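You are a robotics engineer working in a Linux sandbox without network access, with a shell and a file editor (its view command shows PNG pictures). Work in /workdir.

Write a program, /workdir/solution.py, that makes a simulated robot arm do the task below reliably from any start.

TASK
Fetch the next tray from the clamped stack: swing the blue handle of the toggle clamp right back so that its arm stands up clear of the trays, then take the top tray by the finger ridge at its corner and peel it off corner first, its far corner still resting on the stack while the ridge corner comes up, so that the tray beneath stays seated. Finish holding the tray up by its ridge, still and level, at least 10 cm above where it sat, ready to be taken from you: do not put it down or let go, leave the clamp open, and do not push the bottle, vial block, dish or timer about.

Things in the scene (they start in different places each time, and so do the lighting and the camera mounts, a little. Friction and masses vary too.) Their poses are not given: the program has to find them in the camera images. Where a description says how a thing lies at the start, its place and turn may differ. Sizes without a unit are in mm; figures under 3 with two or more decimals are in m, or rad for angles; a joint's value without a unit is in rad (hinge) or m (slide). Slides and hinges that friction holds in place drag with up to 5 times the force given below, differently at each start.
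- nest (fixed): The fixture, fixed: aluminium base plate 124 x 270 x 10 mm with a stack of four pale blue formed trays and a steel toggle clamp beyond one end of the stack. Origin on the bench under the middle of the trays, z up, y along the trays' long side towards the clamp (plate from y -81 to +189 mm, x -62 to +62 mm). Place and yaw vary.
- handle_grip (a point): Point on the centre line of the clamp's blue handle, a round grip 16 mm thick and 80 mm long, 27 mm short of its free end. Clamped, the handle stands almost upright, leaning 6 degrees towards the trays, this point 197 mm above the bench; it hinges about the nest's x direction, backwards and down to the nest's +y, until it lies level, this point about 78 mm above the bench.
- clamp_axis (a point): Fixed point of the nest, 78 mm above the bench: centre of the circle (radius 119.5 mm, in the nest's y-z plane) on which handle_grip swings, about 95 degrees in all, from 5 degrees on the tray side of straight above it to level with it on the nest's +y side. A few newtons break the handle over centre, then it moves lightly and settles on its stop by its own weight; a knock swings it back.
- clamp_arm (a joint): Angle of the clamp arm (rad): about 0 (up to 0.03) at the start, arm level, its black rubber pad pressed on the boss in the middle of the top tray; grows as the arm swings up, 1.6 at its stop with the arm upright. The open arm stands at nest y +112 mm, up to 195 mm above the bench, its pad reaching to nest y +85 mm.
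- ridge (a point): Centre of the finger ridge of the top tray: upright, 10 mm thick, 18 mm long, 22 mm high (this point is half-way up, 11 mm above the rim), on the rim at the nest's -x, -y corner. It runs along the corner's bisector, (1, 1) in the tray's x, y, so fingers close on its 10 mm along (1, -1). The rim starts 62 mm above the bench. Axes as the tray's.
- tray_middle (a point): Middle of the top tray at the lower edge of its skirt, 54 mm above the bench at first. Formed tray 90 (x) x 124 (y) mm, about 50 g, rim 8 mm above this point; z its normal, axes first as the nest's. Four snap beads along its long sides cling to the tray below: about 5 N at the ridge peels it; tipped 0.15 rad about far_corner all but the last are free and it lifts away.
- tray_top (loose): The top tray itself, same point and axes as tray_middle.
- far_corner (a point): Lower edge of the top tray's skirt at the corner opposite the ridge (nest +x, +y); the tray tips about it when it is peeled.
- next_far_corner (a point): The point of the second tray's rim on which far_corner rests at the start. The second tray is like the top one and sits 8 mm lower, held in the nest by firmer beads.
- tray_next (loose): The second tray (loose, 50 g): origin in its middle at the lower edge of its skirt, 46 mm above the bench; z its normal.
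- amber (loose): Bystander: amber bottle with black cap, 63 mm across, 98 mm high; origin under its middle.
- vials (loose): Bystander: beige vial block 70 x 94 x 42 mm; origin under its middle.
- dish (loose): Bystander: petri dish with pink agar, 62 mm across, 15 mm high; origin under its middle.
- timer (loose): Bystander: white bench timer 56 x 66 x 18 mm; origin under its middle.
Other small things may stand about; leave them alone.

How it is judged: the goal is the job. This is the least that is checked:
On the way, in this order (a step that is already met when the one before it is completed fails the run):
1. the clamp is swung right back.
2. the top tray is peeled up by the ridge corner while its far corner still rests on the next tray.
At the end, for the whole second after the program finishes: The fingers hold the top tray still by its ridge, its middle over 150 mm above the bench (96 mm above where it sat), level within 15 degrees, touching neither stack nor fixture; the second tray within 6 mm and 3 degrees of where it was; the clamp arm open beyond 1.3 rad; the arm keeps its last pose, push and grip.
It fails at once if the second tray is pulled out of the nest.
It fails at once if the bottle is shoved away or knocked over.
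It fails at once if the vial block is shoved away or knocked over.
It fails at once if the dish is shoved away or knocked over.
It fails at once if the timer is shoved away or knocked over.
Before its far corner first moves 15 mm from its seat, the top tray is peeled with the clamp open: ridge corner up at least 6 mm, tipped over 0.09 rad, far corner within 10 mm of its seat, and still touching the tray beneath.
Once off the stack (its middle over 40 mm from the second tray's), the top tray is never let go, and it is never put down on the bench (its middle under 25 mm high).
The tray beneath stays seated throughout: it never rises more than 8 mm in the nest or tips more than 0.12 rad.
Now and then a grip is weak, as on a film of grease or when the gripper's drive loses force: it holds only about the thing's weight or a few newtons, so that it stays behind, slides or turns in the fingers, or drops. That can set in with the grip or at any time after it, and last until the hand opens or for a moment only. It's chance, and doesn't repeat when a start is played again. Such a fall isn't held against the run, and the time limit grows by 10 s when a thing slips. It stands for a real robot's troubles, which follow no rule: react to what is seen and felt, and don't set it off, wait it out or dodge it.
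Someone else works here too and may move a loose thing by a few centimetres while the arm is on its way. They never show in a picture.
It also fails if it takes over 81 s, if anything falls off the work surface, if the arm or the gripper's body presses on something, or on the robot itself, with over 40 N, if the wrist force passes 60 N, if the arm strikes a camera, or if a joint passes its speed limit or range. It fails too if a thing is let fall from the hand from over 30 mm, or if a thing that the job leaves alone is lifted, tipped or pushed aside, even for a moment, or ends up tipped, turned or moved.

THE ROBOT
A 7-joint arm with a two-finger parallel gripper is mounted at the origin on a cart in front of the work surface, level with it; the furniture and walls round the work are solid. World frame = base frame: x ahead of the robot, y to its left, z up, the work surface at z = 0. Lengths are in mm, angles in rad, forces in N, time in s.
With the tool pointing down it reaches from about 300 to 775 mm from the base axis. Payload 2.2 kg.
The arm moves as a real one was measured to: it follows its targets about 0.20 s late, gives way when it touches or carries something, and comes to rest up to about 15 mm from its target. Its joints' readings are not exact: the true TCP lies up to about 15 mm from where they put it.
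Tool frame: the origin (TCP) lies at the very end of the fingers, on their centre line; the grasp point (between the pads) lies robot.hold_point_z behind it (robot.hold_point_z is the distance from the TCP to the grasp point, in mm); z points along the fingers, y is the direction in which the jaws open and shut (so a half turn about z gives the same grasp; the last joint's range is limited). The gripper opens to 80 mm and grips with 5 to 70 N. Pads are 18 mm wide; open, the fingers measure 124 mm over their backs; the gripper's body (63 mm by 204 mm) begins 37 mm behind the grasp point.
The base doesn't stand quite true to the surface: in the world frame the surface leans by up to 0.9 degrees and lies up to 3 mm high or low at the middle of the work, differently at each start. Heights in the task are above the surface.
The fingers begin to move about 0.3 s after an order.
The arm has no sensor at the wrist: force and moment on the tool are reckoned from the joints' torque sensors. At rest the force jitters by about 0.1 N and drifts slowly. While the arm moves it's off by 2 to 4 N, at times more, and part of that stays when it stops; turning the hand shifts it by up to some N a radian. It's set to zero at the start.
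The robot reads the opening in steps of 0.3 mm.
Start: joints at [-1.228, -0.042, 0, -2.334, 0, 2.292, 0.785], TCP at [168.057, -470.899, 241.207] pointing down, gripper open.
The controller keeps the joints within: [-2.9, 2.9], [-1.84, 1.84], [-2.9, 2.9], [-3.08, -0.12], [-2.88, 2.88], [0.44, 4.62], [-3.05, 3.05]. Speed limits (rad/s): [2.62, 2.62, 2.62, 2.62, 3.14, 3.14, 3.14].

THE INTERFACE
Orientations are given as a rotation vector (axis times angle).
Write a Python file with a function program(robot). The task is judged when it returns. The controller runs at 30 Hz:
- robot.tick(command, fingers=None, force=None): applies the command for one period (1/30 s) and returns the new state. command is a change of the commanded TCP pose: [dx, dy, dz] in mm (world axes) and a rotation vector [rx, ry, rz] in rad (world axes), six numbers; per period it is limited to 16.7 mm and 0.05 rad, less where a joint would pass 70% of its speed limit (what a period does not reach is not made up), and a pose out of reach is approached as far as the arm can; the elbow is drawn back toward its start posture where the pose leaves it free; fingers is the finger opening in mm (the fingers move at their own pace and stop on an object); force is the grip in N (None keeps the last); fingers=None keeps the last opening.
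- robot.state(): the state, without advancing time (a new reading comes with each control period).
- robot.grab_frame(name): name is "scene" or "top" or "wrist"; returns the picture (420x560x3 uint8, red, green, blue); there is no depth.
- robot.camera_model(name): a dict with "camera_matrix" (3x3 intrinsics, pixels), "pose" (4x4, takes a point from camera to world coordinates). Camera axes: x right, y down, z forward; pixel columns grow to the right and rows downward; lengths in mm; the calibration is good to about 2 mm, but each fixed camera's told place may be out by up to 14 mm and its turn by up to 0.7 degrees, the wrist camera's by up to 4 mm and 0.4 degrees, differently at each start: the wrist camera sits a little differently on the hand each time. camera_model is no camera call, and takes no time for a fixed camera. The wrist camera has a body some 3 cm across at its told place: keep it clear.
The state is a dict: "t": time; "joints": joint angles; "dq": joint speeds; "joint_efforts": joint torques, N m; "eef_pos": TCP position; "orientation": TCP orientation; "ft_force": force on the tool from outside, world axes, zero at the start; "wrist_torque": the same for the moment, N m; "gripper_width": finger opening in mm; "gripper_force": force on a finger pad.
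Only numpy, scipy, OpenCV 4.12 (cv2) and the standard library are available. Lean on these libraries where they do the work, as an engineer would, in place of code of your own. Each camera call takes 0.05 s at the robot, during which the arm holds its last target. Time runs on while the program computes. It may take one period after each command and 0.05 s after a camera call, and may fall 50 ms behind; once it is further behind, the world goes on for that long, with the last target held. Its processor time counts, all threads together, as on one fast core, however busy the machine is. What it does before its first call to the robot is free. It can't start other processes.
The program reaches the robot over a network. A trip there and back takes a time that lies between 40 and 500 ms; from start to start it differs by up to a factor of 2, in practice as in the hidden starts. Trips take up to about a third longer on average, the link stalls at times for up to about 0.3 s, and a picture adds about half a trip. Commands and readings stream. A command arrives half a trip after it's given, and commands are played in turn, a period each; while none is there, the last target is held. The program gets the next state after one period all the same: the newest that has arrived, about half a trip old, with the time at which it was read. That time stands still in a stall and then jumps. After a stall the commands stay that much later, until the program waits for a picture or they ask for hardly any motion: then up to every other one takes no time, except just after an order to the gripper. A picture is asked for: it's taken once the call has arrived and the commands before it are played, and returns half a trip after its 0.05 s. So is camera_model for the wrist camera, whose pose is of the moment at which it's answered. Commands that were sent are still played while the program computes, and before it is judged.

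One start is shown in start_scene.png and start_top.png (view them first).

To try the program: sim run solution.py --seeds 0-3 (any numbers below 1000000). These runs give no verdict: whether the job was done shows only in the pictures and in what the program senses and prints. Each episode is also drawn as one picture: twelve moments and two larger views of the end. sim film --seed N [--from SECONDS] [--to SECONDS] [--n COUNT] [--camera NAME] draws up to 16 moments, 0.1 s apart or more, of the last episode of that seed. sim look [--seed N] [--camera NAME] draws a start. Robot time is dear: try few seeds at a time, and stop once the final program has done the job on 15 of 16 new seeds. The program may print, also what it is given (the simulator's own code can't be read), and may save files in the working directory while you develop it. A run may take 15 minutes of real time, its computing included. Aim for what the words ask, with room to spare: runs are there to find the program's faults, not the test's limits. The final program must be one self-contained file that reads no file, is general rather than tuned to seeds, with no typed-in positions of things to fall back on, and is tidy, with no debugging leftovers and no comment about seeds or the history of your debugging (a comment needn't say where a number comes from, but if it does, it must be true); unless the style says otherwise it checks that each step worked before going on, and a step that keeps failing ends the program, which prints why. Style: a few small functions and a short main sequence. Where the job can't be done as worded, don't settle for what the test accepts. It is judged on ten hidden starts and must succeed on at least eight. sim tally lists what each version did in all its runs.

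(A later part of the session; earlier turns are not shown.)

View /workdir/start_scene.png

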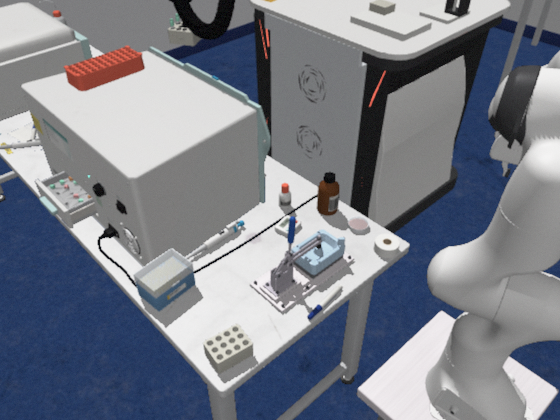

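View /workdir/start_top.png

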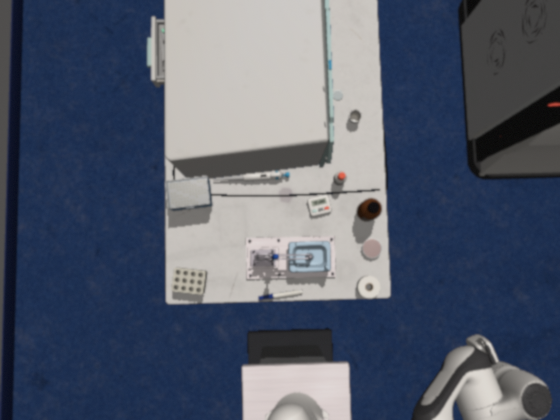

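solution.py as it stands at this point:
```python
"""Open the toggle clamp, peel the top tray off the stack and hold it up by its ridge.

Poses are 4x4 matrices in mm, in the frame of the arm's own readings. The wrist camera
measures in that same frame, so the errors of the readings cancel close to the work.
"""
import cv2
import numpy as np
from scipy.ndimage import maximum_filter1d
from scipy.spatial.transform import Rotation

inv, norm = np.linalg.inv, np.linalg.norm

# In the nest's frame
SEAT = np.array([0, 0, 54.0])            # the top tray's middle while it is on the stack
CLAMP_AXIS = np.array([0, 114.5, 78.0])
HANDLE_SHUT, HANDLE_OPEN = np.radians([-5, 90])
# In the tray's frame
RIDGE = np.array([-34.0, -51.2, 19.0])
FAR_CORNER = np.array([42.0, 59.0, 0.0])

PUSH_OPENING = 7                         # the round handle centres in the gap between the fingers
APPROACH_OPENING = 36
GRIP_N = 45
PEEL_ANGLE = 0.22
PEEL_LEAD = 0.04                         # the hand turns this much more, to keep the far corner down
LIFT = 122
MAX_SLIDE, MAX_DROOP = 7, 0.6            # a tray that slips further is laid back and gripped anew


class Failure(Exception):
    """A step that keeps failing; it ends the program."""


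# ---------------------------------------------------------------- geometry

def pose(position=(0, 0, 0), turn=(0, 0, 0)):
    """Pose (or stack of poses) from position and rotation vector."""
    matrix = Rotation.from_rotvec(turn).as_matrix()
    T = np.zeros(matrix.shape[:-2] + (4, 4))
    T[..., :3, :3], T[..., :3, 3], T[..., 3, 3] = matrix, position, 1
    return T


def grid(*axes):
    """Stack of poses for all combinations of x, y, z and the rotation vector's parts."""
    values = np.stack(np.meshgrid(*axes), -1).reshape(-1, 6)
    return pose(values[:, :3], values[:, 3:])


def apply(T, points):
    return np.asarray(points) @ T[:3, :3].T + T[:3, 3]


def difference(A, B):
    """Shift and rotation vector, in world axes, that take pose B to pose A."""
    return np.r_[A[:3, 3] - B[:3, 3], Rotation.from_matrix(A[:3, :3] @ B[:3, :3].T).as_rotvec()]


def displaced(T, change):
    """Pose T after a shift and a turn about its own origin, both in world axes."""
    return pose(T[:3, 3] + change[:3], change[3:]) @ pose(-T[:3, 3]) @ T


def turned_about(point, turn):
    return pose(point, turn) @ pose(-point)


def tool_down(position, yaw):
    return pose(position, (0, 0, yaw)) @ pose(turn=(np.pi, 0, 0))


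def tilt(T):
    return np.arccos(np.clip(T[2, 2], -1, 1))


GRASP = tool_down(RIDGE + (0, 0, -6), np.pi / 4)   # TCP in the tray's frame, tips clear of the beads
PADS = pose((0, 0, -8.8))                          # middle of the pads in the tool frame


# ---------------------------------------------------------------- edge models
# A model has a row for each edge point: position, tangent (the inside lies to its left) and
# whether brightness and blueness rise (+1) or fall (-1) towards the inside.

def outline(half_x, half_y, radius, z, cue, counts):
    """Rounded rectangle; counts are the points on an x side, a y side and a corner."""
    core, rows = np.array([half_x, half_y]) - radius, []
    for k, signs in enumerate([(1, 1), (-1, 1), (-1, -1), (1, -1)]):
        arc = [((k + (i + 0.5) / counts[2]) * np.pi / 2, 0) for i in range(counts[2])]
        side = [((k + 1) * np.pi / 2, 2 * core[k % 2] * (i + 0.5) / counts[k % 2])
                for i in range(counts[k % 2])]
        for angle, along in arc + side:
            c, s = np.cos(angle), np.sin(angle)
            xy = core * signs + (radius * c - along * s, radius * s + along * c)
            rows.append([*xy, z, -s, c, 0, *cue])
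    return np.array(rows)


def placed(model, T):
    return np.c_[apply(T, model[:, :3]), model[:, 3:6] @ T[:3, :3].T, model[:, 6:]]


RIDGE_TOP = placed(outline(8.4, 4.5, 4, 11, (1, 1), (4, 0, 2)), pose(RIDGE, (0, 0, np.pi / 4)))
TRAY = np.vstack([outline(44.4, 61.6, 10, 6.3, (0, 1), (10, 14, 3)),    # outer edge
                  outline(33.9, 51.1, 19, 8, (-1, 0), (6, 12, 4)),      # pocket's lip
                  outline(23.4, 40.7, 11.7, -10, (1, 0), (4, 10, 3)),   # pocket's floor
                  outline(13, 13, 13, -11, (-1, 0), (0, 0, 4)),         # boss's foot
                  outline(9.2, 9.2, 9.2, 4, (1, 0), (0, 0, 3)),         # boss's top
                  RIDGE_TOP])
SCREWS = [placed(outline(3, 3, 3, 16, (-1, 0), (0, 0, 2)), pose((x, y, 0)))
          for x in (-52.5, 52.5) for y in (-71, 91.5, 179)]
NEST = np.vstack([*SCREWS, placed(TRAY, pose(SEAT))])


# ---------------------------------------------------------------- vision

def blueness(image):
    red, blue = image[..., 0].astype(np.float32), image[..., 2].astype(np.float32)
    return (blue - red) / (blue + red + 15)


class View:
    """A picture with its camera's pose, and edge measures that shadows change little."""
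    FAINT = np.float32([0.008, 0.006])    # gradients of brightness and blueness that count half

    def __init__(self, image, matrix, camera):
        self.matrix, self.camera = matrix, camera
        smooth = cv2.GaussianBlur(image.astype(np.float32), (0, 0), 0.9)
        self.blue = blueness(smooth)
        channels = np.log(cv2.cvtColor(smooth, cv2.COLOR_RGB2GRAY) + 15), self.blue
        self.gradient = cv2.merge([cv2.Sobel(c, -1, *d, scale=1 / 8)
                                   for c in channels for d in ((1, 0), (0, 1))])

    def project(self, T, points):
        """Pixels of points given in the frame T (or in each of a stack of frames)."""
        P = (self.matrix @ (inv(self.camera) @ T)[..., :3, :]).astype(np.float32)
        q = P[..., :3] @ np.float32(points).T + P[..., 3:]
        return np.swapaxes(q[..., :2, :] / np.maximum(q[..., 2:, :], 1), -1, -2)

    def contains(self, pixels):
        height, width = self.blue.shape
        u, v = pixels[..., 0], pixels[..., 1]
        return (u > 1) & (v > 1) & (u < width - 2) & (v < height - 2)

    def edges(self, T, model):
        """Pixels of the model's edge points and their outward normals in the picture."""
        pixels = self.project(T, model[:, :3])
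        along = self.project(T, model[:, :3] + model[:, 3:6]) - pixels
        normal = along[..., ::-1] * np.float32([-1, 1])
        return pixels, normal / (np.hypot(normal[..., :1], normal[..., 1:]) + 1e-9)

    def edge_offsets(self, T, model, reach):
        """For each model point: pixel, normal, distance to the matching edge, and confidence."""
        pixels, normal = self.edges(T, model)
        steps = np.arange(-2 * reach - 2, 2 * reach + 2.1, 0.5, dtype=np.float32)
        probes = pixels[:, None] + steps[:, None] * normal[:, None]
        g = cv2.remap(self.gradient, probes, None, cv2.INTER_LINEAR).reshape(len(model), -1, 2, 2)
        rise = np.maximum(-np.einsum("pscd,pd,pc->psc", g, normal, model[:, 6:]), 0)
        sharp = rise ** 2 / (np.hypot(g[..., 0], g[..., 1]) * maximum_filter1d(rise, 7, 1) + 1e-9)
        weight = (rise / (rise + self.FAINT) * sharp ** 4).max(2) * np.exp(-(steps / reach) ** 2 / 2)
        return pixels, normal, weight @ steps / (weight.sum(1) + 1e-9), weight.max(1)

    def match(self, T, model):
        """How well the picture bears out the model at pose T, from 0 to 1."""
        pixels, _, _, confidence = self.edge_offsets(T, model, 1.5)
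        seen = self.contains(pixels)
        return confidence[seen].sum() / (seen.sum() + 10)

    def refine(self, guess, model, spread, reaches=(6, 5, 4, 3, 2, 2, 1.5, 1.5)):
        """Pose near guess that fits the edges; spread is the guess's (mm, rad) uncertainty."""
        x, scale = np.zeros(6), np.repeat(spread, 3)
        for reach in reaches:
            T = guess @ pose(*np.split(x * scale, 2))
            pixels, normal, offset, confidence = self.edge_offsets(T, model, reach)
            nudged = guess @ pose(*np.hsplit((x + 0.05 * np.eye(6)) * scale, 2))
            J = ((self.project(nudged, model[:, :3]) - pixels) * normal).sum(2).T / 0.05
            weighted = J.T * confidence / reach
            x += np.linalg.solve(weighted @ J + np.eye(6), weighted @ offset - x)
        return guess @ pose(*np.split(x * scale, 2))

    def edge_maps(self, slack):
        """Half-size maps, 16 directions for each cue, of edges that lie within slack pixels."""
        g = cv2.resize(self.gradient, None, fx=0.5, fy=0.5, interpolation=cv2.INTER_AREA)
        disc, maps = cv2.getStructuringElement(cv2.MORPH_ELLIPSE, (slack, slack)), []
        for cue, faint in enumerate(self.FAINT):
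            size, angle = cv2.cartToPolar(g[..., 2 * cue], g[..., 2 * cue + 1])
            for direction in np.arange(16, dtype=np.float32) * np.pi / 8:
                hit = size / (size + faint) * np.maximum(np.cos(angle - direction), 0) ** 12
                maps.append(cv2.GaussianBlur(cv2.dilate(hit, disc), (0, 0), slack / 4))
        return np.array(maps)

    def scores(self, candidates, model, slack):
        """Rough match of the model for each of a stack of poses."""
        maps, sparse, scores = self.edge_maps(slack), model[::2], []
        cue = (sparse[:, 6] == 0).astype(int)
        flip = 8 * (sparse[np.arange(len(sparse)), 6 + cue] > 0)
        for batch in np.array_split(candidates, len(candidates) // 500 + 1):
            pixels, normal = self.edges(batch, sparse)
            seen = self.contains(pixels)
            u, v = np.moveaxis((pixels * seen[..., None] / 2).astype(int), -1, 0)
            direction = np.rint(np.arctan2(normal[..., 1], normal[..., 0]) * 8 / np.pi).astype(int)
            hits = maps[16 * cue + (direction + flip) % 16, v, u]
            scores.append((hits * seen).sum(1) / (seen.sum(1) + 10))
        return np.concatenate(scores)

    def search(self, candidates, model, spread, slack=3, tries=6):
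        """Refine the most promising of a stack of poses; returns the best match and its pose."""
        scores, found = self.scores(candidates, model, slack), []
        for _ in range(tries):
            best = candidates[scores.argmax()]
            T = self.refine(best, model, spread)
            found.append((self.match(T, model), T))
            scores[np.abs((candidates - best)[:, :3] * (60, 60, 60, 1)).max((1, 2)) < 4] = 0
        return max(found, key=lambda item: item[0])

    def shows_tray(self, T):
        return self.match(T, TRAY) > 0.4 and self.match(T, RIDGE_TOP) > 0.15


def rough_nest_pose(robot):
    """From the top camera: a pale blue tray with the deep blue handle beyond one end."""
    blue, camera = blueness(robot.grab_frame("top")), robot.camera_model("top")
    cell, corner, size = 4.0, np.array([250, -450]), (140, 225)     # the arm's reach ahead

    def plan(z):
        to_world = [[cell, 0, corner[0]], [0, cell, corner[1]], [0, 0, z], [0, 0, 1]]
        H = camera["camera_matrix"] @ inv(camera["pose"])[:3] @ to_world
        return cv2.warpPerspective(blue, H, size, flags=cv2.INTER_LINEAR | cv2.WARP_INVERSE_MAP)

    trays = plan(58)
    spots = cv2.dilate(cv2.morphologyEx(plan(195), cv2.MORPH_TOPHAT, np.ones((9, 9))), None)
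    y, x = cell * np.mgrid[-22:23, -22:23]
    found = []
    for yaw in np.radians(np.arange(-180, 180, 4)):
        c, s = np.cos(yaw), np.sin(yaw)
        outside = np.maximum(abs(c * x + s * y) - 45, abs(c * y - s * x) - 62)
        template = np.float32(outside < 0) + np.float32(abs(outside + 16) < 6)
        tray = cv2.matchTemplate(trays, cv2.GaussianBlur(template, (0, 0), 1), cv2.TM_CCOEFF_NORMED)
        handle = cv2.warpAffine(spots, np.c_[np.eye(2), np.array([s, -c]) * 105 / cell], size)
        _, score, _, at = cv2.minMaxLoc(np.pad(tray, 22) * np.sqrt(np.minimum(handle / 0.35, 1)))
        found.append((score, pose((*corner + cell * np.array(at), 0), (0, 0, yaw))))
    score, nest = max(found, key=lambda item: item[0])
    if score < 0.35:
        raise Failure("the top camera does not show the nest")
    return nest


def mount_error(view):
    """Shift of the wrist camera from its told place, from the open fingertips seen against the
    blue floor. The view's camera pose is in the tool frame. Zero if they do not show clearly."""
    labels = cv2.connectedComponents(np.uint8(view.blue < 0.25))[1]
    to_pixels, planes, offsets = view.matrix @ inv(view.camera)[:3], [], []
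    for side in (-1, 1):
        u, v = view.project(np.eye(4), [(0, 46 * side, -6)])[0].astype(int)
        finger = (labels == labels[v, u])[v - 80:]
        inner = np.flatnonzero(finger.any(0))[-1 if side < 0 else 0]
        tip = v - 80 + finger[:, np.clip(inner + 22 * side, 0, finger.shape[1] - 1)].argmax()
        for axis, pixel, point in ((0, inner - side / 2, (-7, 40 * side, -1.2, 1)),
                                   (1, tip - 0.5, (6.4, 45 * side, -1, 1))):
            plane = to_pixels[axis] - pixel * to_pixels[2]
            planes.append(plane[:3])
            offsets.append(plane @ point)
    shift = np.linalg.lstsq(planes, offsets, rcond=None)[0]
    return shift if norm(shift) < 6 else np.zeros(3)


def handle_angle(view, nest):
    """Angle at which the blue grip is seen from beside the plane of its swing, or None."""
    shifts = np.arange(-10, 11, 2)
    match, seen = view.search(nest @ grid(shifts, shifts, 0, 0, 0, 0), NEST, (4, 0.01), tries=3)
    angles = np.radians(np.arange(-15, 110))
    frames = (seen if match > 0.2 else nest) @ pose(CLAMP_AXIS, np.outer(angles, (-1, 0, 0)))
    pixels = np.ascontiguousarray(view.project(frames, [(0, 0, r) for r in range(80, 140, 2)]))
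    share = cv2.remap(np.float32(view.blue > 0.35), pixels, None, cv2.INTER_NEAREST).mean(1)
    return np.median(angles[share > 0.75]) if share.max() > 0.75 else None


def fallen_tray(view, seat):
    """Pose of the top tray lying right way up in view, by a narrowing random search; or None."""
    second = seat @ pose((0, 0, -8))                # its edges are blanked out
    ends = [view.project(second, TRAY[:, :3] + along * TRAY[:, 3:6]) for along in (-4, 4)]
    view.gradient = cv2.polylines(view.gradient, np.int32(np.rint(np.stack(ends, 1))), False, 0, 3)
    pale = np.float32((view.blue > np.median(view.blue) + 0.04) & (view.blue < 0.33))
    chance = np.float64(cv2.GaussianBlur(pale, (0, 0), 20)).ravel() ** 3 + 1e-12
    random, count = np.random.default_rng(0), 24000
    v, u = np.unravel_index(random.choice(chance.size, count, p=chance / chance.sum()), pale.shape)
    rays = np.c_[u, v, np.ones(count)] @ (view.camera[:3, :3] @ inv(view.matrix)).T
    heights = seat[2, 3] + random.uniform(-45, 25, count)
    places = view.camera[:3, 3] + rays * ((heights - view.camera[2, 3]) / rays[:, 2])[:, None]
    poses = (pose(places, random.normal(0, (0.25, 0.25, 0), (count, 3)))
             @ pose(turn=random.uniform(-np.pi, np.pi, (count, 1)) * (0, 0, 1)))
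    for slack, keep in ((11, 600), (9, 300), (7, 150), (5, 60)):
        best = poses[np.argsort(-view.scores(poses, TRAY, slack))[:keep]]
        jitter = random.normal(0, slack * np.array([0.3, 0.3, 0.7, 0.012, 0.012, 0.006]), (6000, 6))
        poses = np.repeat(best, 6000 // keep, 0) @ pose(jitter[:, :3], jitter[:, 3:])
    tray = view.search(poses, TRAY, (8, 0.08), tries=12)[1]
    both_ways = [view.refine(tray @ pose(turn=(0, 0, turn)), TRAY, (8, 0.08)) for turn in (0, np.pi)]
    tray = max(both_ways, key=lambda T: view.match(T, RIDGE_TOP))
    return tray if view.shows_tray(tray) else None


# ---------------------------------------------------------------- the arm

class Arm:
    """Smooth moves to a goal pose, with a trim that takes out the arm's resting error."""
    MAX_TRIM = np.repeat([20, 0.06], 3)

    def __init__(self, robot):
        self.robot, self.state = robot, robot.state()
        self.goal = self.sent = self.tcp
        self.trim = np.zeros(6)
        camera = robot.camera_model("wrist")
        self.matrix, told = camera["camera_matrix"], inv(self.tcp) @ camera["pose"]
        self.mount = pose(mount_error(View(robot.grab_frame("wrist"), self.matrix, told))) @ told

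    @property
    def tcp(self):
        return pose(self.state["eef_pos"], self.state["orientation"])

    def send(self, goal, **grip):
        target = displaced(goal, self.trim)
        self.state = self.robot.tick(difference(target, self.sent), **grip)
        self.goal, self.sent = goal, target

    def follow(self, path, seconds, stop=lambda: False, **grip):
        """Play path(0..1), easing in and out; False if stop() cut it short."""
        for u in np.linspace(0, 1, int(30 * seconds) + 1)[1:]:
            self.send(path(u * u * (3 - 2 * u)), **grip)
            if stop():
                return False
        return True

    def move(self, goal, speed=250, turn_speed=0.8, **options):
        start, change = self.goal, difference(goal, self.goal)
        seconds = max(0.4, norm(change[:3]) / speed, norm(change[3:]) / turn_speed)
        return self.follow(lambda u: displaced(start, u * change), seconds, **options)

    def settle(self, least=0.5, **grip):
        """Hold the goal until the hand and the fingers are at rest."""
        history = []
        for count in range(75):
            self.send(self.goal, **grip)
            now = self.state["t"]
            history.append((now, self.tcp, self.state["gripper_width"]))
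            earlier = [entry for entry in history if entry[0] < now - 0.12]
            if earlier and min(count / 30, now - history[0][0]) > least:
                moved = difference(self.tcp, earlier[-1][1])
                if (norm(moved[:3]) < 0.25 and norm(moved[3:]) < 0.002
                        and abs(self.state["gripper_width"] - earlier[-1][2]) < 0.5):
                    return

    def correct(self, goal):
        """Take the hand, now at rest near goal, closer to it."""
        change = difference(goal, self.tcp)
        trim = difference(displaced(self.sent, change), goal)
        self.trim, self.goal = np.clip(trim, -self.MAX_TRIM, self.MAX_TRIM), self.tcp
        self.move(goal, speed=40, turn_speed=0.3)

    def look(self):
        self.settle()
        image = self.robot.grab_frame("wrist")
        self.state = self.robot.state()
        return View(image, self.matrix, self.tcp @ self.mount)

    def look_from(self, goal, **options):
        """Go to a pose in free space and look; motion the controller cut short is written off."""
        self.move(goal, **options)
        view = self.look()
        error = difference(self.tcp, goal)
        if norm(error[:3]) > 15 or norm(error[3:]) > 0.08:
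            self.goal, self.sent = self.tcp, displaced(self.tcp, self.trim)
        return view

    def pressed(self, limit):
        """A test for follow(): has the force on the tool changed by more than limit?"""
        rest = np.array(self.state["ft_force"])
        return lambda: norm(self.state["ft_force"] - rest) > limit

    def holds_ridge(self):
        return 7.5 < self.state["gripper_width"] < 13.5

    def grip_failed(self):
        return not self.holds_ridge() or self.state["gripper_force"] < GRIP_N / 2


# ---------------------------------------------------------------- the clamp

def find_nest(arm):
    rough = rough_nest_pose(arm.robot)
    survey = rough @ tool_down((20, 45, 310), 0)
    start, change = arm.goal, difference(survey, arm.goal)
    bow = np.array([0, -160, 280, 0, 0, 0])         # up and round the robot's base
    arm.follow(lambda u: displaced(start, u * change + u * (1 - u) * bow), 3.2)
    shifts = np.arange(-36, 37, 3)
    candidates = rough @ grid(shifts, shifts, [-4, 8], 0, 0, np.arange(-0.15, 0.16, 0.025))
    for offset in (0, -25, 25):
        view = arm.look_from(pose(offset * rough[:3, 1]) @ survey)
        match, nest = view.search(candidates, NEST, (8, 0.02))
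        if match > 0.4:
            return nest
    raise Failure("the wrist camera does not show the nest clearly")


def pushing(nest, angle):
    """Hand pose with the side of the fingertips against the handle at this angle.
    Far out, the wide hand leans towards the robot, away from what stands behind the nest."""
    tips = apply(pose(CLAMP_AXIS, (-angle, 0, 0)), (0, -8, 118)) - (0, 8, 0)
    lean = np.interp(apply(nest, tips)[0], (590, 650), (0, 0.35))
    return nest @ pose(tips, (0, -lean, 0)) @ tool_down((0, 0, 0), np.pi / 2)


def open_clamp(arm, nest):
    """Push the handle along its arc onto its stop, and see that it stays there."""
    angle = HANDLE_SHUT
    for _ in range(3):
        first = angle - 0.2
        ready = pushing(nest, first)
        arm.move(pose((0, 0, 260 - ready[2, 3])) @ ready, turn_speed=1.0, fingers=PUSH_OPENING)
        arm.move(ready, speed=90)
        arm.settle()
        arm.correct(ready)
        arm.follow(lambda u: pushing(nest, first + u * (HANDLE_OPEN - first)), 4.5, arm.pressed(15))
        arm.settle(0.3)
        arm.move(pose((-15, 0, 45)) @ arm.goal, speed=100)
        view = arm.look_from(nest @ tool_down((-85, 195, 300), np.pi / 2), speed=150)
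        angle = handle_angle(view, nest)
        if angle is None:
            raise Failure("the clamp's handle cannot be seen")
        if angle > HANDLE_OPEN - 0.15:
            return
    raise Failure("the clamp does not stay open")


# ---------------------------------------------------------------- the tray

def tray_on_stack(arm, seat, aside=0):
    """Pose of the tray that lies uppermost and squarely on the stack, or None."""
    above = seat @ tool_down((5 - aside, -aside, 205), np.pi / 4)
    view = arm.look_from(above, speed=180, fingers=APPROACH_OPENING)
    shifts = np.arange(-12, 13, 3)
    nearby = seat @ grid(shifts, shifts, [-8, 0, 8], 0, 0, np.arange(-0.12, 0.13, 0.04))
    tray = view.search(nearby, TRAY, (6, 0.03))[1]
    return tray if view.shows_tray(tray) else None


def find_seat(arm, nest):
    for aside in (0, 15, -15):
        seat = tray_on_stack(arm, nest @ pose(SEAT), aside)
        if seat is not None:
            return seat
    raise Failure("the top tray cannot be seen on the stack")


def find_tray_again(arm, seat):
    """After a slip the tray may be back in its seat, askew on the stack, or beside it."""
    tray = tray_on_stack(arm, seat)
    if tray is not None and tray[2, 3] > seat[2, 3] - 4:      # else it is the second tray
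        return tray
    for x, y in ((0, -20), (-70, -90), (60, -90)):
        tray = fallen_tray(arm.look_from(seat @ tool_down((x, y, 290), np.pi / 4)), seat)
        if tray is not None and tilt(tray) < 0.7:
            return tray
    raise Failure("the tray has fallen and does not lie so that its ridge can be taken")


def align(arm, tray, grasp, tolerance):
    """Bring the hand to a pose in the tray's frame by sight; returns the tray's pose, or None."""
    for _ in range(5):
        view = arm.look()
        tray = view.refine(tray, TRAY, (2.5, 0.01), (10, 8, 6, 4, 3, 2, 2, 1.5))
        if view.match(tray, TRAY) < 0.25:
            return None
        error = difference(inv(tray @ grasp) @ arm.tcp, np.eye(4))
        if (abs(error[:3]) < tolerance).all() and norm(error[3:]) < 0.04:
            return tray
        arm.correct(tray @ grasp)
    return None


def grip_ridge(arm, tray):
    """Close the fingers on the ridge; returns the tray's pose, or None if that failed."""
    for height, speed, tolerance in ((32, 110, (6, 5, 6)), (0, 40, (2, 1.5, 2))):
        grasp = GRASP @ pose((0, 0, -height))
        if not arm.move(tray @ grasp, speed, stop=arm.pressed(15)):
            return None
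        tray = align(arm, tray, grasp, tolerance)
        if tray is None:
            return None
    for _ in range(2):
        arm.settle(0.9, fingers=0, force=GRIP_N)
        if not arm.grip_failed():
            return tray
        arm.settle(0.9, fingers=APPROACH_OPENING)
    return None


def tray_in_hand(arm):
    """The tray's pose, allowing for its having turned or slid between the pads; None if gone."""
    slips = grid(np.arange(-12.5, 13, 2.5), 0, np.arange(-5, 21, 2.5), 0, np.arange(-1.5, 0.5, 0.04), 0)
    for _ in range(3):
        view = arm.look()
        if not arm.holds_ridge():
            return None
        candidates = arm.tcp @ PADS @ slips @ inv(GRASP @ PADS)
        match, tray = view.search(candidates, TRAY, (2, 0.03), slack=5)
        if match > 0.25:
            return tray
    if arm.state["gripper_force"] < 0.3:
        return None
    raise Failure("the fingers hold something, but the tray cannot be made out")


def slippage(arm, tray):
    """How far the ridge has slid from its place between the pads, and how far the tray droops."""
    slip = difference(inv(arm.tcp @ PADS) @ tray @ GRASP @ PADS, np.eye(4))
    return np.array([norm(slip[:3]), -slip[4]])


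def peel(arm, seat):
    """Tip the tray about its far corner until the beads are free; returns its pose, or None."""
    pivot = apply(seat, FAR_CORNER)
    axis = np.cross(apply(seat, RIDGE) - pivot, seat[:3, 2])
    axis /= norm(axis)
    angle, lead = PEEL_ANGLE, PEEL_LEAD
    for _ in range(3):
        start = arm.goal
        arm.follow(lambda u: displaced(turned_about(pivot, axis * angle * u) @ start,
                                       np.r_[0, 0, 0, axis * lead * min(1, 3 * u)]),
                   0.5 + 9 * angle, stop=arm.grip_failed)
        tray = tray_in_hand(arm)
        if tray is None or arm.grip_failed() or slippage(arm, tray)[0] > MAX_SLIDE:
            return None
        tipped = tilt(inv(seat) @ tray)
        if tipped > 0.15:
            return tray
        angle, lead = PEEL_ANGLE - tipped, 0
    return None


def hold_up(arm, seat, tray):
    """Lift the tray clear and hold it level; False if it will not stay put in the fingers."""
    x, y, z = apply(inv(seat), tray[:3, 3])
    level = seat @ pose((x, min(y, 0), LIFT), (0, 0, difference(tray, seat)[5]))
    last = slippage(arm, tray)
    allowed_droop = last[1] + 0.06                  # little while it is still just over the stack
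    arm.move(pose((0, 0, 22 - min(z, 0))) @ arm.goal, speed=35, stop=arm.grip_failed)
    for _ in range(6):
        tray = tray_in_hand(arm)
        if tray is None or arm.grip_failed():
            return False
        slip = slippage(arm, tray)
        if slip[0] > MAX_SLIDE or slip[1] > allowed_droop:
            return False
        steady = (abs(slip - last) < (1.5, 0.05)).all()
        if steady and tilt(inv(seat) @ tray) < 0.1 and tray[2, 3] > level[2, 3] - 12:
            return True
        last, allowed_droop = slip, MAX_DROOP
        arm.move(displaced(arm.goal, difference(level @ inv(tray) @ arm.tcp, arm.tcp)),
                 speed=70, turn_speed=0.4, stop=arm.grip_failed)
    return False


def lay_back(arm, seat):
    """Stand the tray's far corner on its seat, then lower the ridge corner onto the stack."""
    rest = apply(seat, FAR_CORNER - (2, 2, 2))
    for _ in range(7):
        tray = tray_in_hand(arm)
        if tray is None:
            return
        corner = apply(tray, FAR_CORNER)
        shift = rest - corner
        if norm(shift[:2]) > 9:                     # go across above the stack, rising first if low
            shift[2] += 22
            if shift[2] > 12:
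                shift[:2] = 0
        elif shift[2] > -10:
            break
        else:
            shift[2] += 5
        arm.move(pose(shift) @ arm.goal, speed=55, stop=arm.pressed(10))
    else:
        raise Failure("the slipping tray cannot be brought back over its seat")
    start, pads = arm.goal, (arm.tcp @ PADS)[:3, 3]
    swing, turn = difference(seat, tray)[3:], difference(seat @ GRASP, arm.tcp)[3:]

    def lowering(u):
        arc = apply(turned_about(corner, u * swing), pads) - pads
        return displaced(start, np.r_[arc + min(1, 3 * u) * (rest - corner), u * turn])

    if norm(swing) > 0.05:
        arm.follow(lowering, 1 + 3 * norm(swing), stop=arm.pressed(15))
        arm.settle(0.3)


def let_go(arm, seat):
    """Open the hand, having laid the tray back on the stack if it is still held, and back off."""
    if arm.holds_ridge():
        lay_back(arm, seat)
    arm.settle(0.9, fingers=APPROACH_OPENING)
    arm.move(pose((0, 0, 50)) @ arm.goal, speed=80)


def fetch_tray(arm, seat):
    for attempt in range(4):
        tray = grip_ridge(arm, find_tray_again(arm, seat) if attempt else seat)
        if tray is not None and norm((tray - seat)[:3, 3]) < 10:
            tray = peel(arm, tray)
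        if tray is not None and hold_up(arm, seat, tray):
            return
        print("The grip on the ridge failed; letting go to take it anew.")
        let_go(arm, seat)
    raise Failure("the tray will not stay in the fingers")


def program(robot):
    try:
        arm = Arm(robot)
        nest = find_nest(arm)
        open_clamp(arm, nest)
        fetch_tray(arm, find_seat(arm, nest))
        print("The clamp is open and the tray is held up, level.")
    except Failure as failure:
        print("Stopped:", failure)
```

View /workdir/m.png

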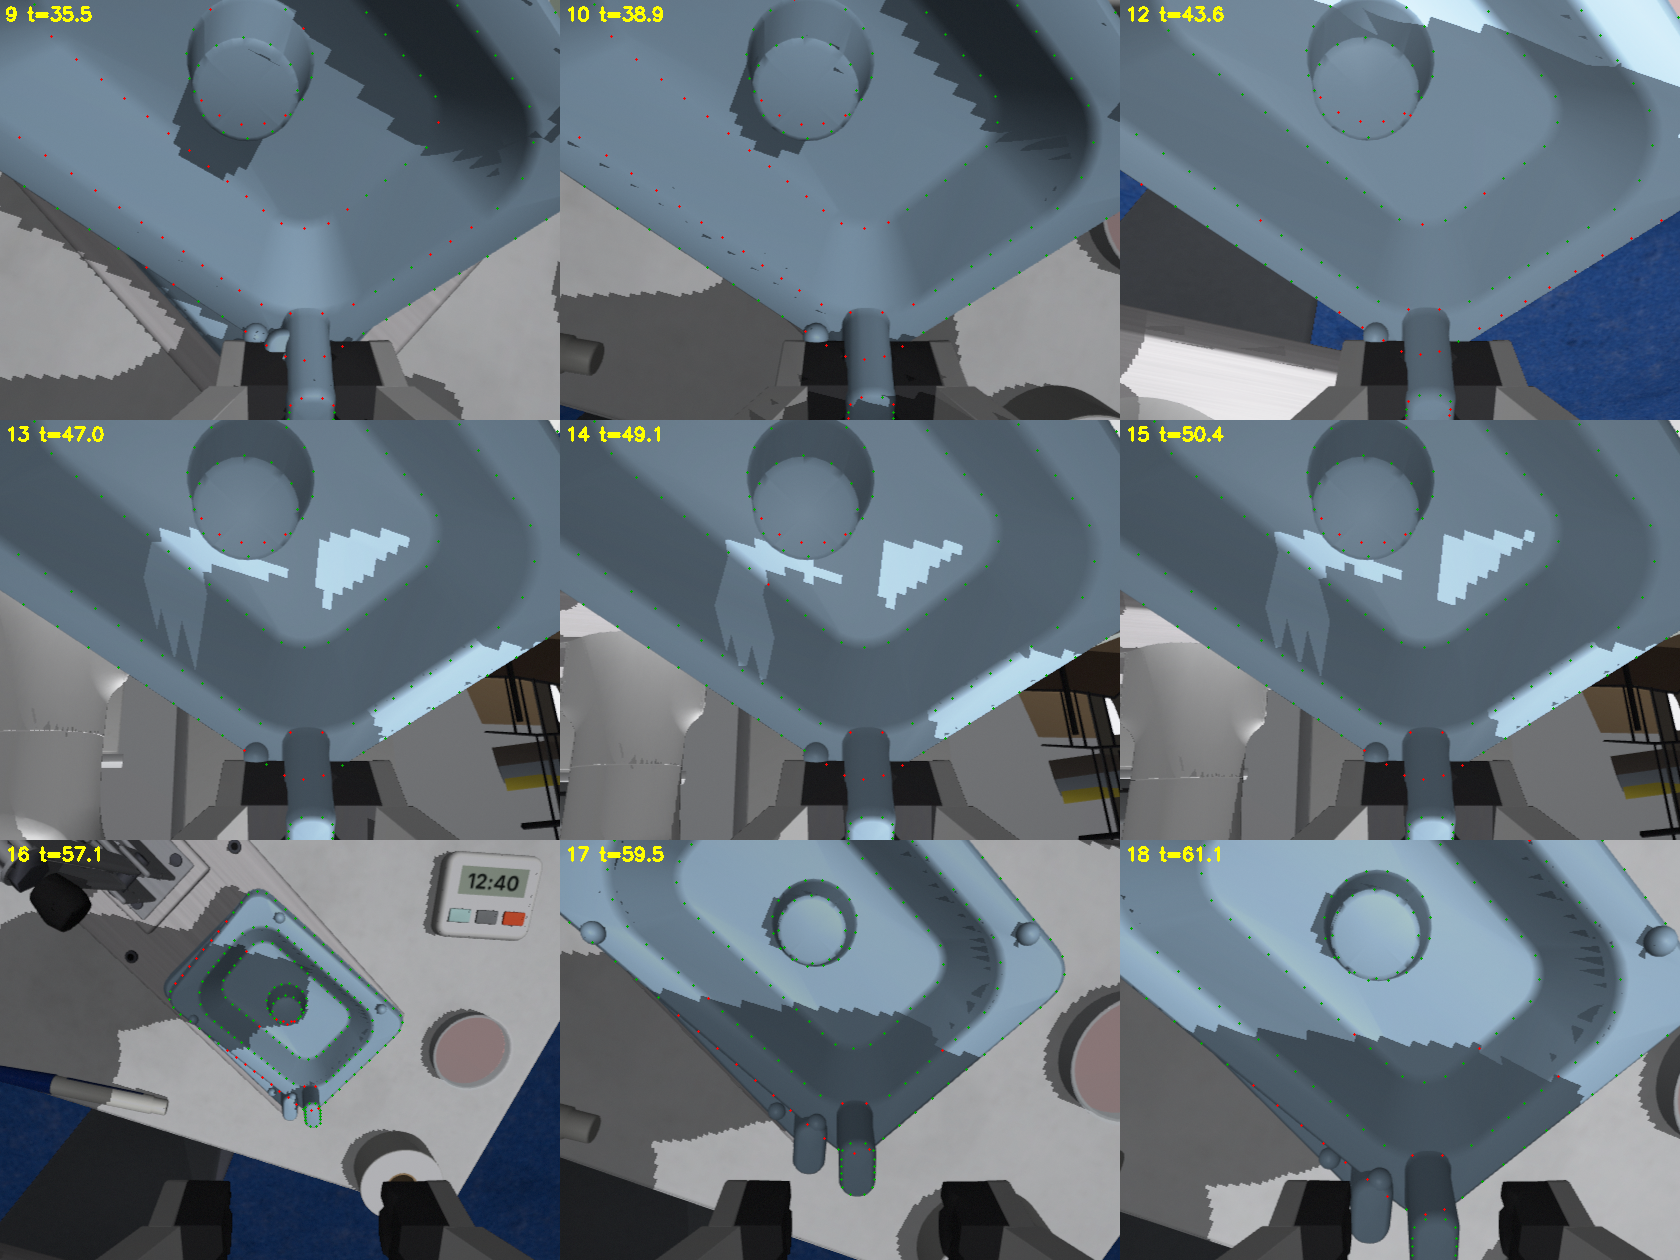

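```bash
cd /workdir; python3 - <<'E'
s=open('solution.py').read()
s=s.replace('''        if tray is None or arm.grip_failed() or slippage(arm, tray)[0] > MAX_SLIDE:
            return None
''','''        if (tray is None or arm.grip_failed() or slippage(arm, tray)[0] > MAX_SLIDE
                or norm(apply(tray, FAR_CORNER) - pivot) > 10):
            return None
''')
open('solution.py','w').write(s)
E
cat solution.py rec.py > dev.py; sim run dev.py --seeds 100-107 | tee out.txt | grep -v -e drawn -e printed: -e find_seat
```

```text
seed 100: ran (34.21 s, 1.53 s of it while the program computed)
  peaks (forces smoothed over 0.04 s; joint_speed as a share of its limit): {'wrist_N': 3.87, 'joint_speed': 0.43}
    5.9 find_nest [492.761  37.708   1.774] m 0.62
    17.2 handle_angle 1.562 m 0.37
    19.8 tray_on_stack (array([ 1.029,  0.422,  0.932,  0.004,  0.001, -0.002]), 'ridge 0.48') m 0.70
    25.1 grip_ridge (array([2.036, 0.001]), 44.96632933616638) m 0.63
    28.6 tray_in_hand [ 2.333 -0.026] mid [ 1.5  3.1 13.6] far [-0.   2.3 -0.9] tilt 0.202 f 45.0 m 0.60
    30.5 tray_in_hand [ 2.394 -0.025] mid [ 3.8  2.4 30.1] far [ 2.5  1.3 14.8] tilt 0.213 f 45.0 m 0.60
    32.8 tray_in_hand [ 2.234 -0.02 ] mid [  4.1  -4.1 121.5] far [  4.   -4.1 119.1] tilt 0.034 f 45.0 m 0.60
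    The clamp is open and the tray is held up, level.
    d/r_2207450.pkl
seed 101: ran (35.1 s, 1.27 s of it while the program computed)
  peaks (forces smoothed over 0.04 s; joint_speed as a share of its limit): {'wrist_N': 4.21, 'joint_speed': 0.45}
    5.6 find_nest [507.228 -35.215  -0.879] m 0.64
    16.9 handle_angle 1.588 m 0.39
    19.2 tray_on_stack (array([ 1.224,  0.019,  0.936, -0.003,  0.006, -0.003]), 'ridge 0.52') m 0.75
    26.2 grip_ridge (array([ 1.883, -0.004]), 44.97156322002411) m 0.64
    29.8 tray_in_hand [ 2.239 -0.043] mid [ 1.8  4.2 12.4] far [-0.   4.  -1.2] tilt 0.189 f 45.0 m 0.61
    31.5 tray_in_hand [ 2.258 -0.036] mid [ 4.2  2.8 30.4] far [ 2.5  2.1 15.7] tilt 0.205 f 45.0 m 0.61
    33.7 tray_in_hand [ 2.194 -0.032] mid [  7.3  -4.3 121. ] far [  6.8  -4.  118.7] tilt 0.035 f 45.0 m 0.57
    The clamp is open and the tray is held up, level.
    d/r_2207427.pkl
seed 102: ran (34.6 s, 1.55 s of it while the program computed)
  peaks (forces smoothed over 0.04 s; joint_speed as a share of its limit): {'wrist_N': 4.07, 'joint_speed': 0.42}
    5.7 find_nest [524.737  38.797   0.43 ] m 0.59
    17.5 handle_angle 1.51 m 0.31
    20.0 tray_on_stack (array([ 1.143,  0.406,  1.033,  0.011,  0.013, -0.005]), 'ridge 0.46') m 0.72
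    25.4 grip_ridge (array([2.082, 0.002]), 44.96035695075989) m 0.64
    28.9 tray_in_hand [ 2.058 -0.01 ] mid [ 0.8  3.4 14.5] far [-0.9  2.6 -0.9] tilt 0.214 f 45.0 m 0.60
    30.7 tray_in_hand [ 2.196 -0.017] mid [ 3.   2.8 29.7] far [ 1.4  1.8 14.1] tilt 0.217 f 45.0 m 0.60
    33.1 tray_in_hand [ 2.08 -0.01] mid [  3.2  -4.3 121.8] far [  2.8  -4.1 118.7] tilt 0.044 f 45.0 m 0.62
    The clamp is open and the tray is held up, level.
    d/r_2207391.pkl
seed 103: ran (36.88 s, 1.28 s of it while the program computed)
  peaks (forces smoothed over 0.04 s; joint_speed as a share of its limit): {'wrist_N': 4.0, 'joint_speed': 0.47}
    5.9 find_nest [477.114  39.547  -0.956] m 0.60
    17.1 handle_angle 1.562 m 0.34
    19.8 tray_on_stack (array([ 1.991, -0.168,  0.615, -0.008,  0.002,  0.002]), 'ridge 0.51') m 0.74
    28.1 grip_ridge (array([0.828, 0.01 ]), 44.990984201431274) m 0.63
    31.5 tray_in_hand [ 1.674 -0.054] mid [ 1.8  4.1 12.2] far [ 0.4  3.8 -0.1] tilt 0.172 f 45.0 m 0.59
    33.2 tray_in_hand [ 1.956 -0.053] mid [ 5.9  2.4 30.8] far [ 4.9  1.7 18.1] tilt 0.178 f 45.0 m 0.60
    35.5 tray_in_hand [ 1.777 -0.047] mid [  6.7  -5.  121.3] far [  6.9  -5.1 119.5] tilt 0.031 f 45.0 m 0.55
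    The clamp is open and the tray is held up, level.
    d/r_2207440.pkl
seed 104: ran (45.64 s, 1.65 s of it while the program computed)
  peaks (forces smoothed over 0.04 s; joint_speed as a share of its limit): {'wrist_N': 4.46, 'joint_speed': 0.45}
    5.6 find_nest [486.615 -22.418   2.474] m 0.59
    16.8 handle_angle 1.58 m 0.37
    19.4 tray_on_stack (array([ 1.053,  0.407,  0.634,  0.013,  0.001, -0.008]), 'ridge 0.52') m 0.58
    24.6 grip_ridge (array([ 1.955, -0.002]), 44.95945930480957) m 0.56
    26.8 tray_in_hand [ 8.379 -0.118] mid [-0.   0.4  0.9] far [-0.8  1.   1.4] tilt 0.009 f 14.5 m 0.48
    The grip on the ridge failed; letting go to take it anew.
    27.8 tray_in_hand [ 8.101 -0.11 ] mid [0.  0.4 0.6] far [-0.7  1.   0.4] tilt 0.006 f 14.5 m 0.48
    27.8 lay_back None m 0.48
    31.2 tray_on_stack (array([-0.183,  0.881, -0.723, -0.012, -0.001,  0.019]), 'ridge 0.49') m 0.59
    36.3 grip_ridge (array([ 2.162, -0.001]), 44.958754777908325) m 0.56
    39.7 tray_in_hand [ 2.377 -0.029] mid [ 1.6  3.8 14.1] far [-0.7  3.6 -0.4] tilt 0.202 f 45.0 m 0.45
    41.5 tray_in_hand [ 2.263 -0.019] mid [ 3.6  2.8 29.6] far [ 1.3  2.2 13.7] tilt 0.223 f 45.0 m 0.45
    44.3 tray_in_hand [ 2.167 -0.015] mid [  4.6  -3.3 122.3] far [  3.5  -2.7 119.6] tilt 0.037 f 45.0 m 0.52
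    The clamp is open and the tray is held up, level.
    d/r_2208242.pkl
seed 105: ran (34.52 s, 1.23 s of it while the program computed)
  peaks (forces smoothed over 0.04 s; joint_speed as a share of its limit): {'wrist_N': 4.77, 'joint_speed': 0.47}
    6.0 find_nest [554.431  58.858   5.949] m 0.60
    17.3 handle_angle 1.545 m 0.37
    20.0 tray_on_stack (array([ 0.438,  0.202,  0.722,  0.001,  0.007, -0.004]), 'ridge 0.52') m 0.72
    25.6 grip_ridge (array([ 2.074, -0.007]), 44.934216141700745) m 0.63
    29.1 tray_in_hand [ 2.25  -0.038] mid [ 1.8  4.2 13.4] far [-0.4  4.1 -0.4] tilt 0.191 f 45.0 m 0.60
    30.8 tray_in_hand [ 2.341 -0.032] mid [ 3.3  1.8 30.2] far [ 1.2  1.4 15.3] tilt 0.207 f 45.0 m 0.60
    33.1 tray_in_hand [ 2.28  -0.018] mid [  6.6  -4.6 120.4] far [  5.5  -3.9 117.1] tilt 0.048 f 45.0 m 0.61
    The clamp is open and the tray is held up, level.
    d/r_2208056.pkl
seed 106: ran (36.28 s, 1.31 s of it while the program computed)
  peaks (forces smoothed over 0.04 s; joint_speed as a share of its limit): {'wrist_N': 4.26, 'joint_speed': 0.46}
    5.7 find_nest [565.162 -85.291   1.216] m 0.58
    16.8 handle_angle 1.571 m 0.33
    19.1 tray_on_stack (array([ 1.109,  0.603,  1.347,  0.005,  0.012, -0.006]), 'ridge 0.49') m 0.70
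    25.5 grip_ridge (array([1.079, 0.004]), 44.99334633350372) m 0.60
    29.1 tray_in_hand [ 2.306 -0.083] mid [ 2.5  0.8 12.3] far [1.1 0.8 1.6] tilt 0.149 f 45.0 m 0.56
    31.1 tray_in_hand [ 2.088 -0.082] mid [ 4.3  1.7 16.7] far [2.1 1.2 1. ] tilt 0.218 f 45.0 m 0.57
    32.8 tray_in_hand [ 2.145 -0.071] mid [ 7.5 -0.2 36. ] far [ 5.8 -1.4 19.2] tilt 0.235 f 45.0 m 0.56
    34.9 tray_in_hand [ 1.984 -0.066] mid [  8.4  -5.8 121.7] far [  7.9  -5.5 119.4] tilt 0.032 f 45.0 m 0.57
    The clamp is open and the tray is held up, level.
    d/r_2208140.pkl
seed 107: ran (34.11 s, 1.43 s of it while the program computed)
  peaks (forces smoothed over 0.04 s; joint_speed as a share of its limit): {'wrist_N': 4.37, 'joint_speed': 0.44}
    5.7 find_nest [489.75  -26.248   2.092] m 0.66
    16.9 handle_angle 1.562 m 0.35
    19.4 tray_on_stack (array([ 0.09 ,  0.407,  1.444,  0.001,  0.006, -0.002]), 'ridge 0.53') m 0.76
    24.8 grip_ridge (array([ 1.741, -0.005]), 44.937055706977844) m 0.66
    28.2 tray_in_hand [ 2.1  -0.07] mid [ 1.6  4.  12.4] far [-0.1  4.   0.6] tilt 0.164 f 45.0 m 0.64
    30.5 tray_in_hand [ 2.119 -0.064] mid [ 4.   3.6 31.9] far [ 2.4  3.3 19. ] tilt 0.180 f 45.0 m 0.63
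    32.7 tray_in_hand [ 1.796 -0.056] mid [  6.2  -6.2 121.1] far [  5.7  -6.  118.8] tilt 0.031 f 45.0 m 0.59
    The clamp is open and the tray is held up, level.
    d/r_2208152.pkl
8 run
```

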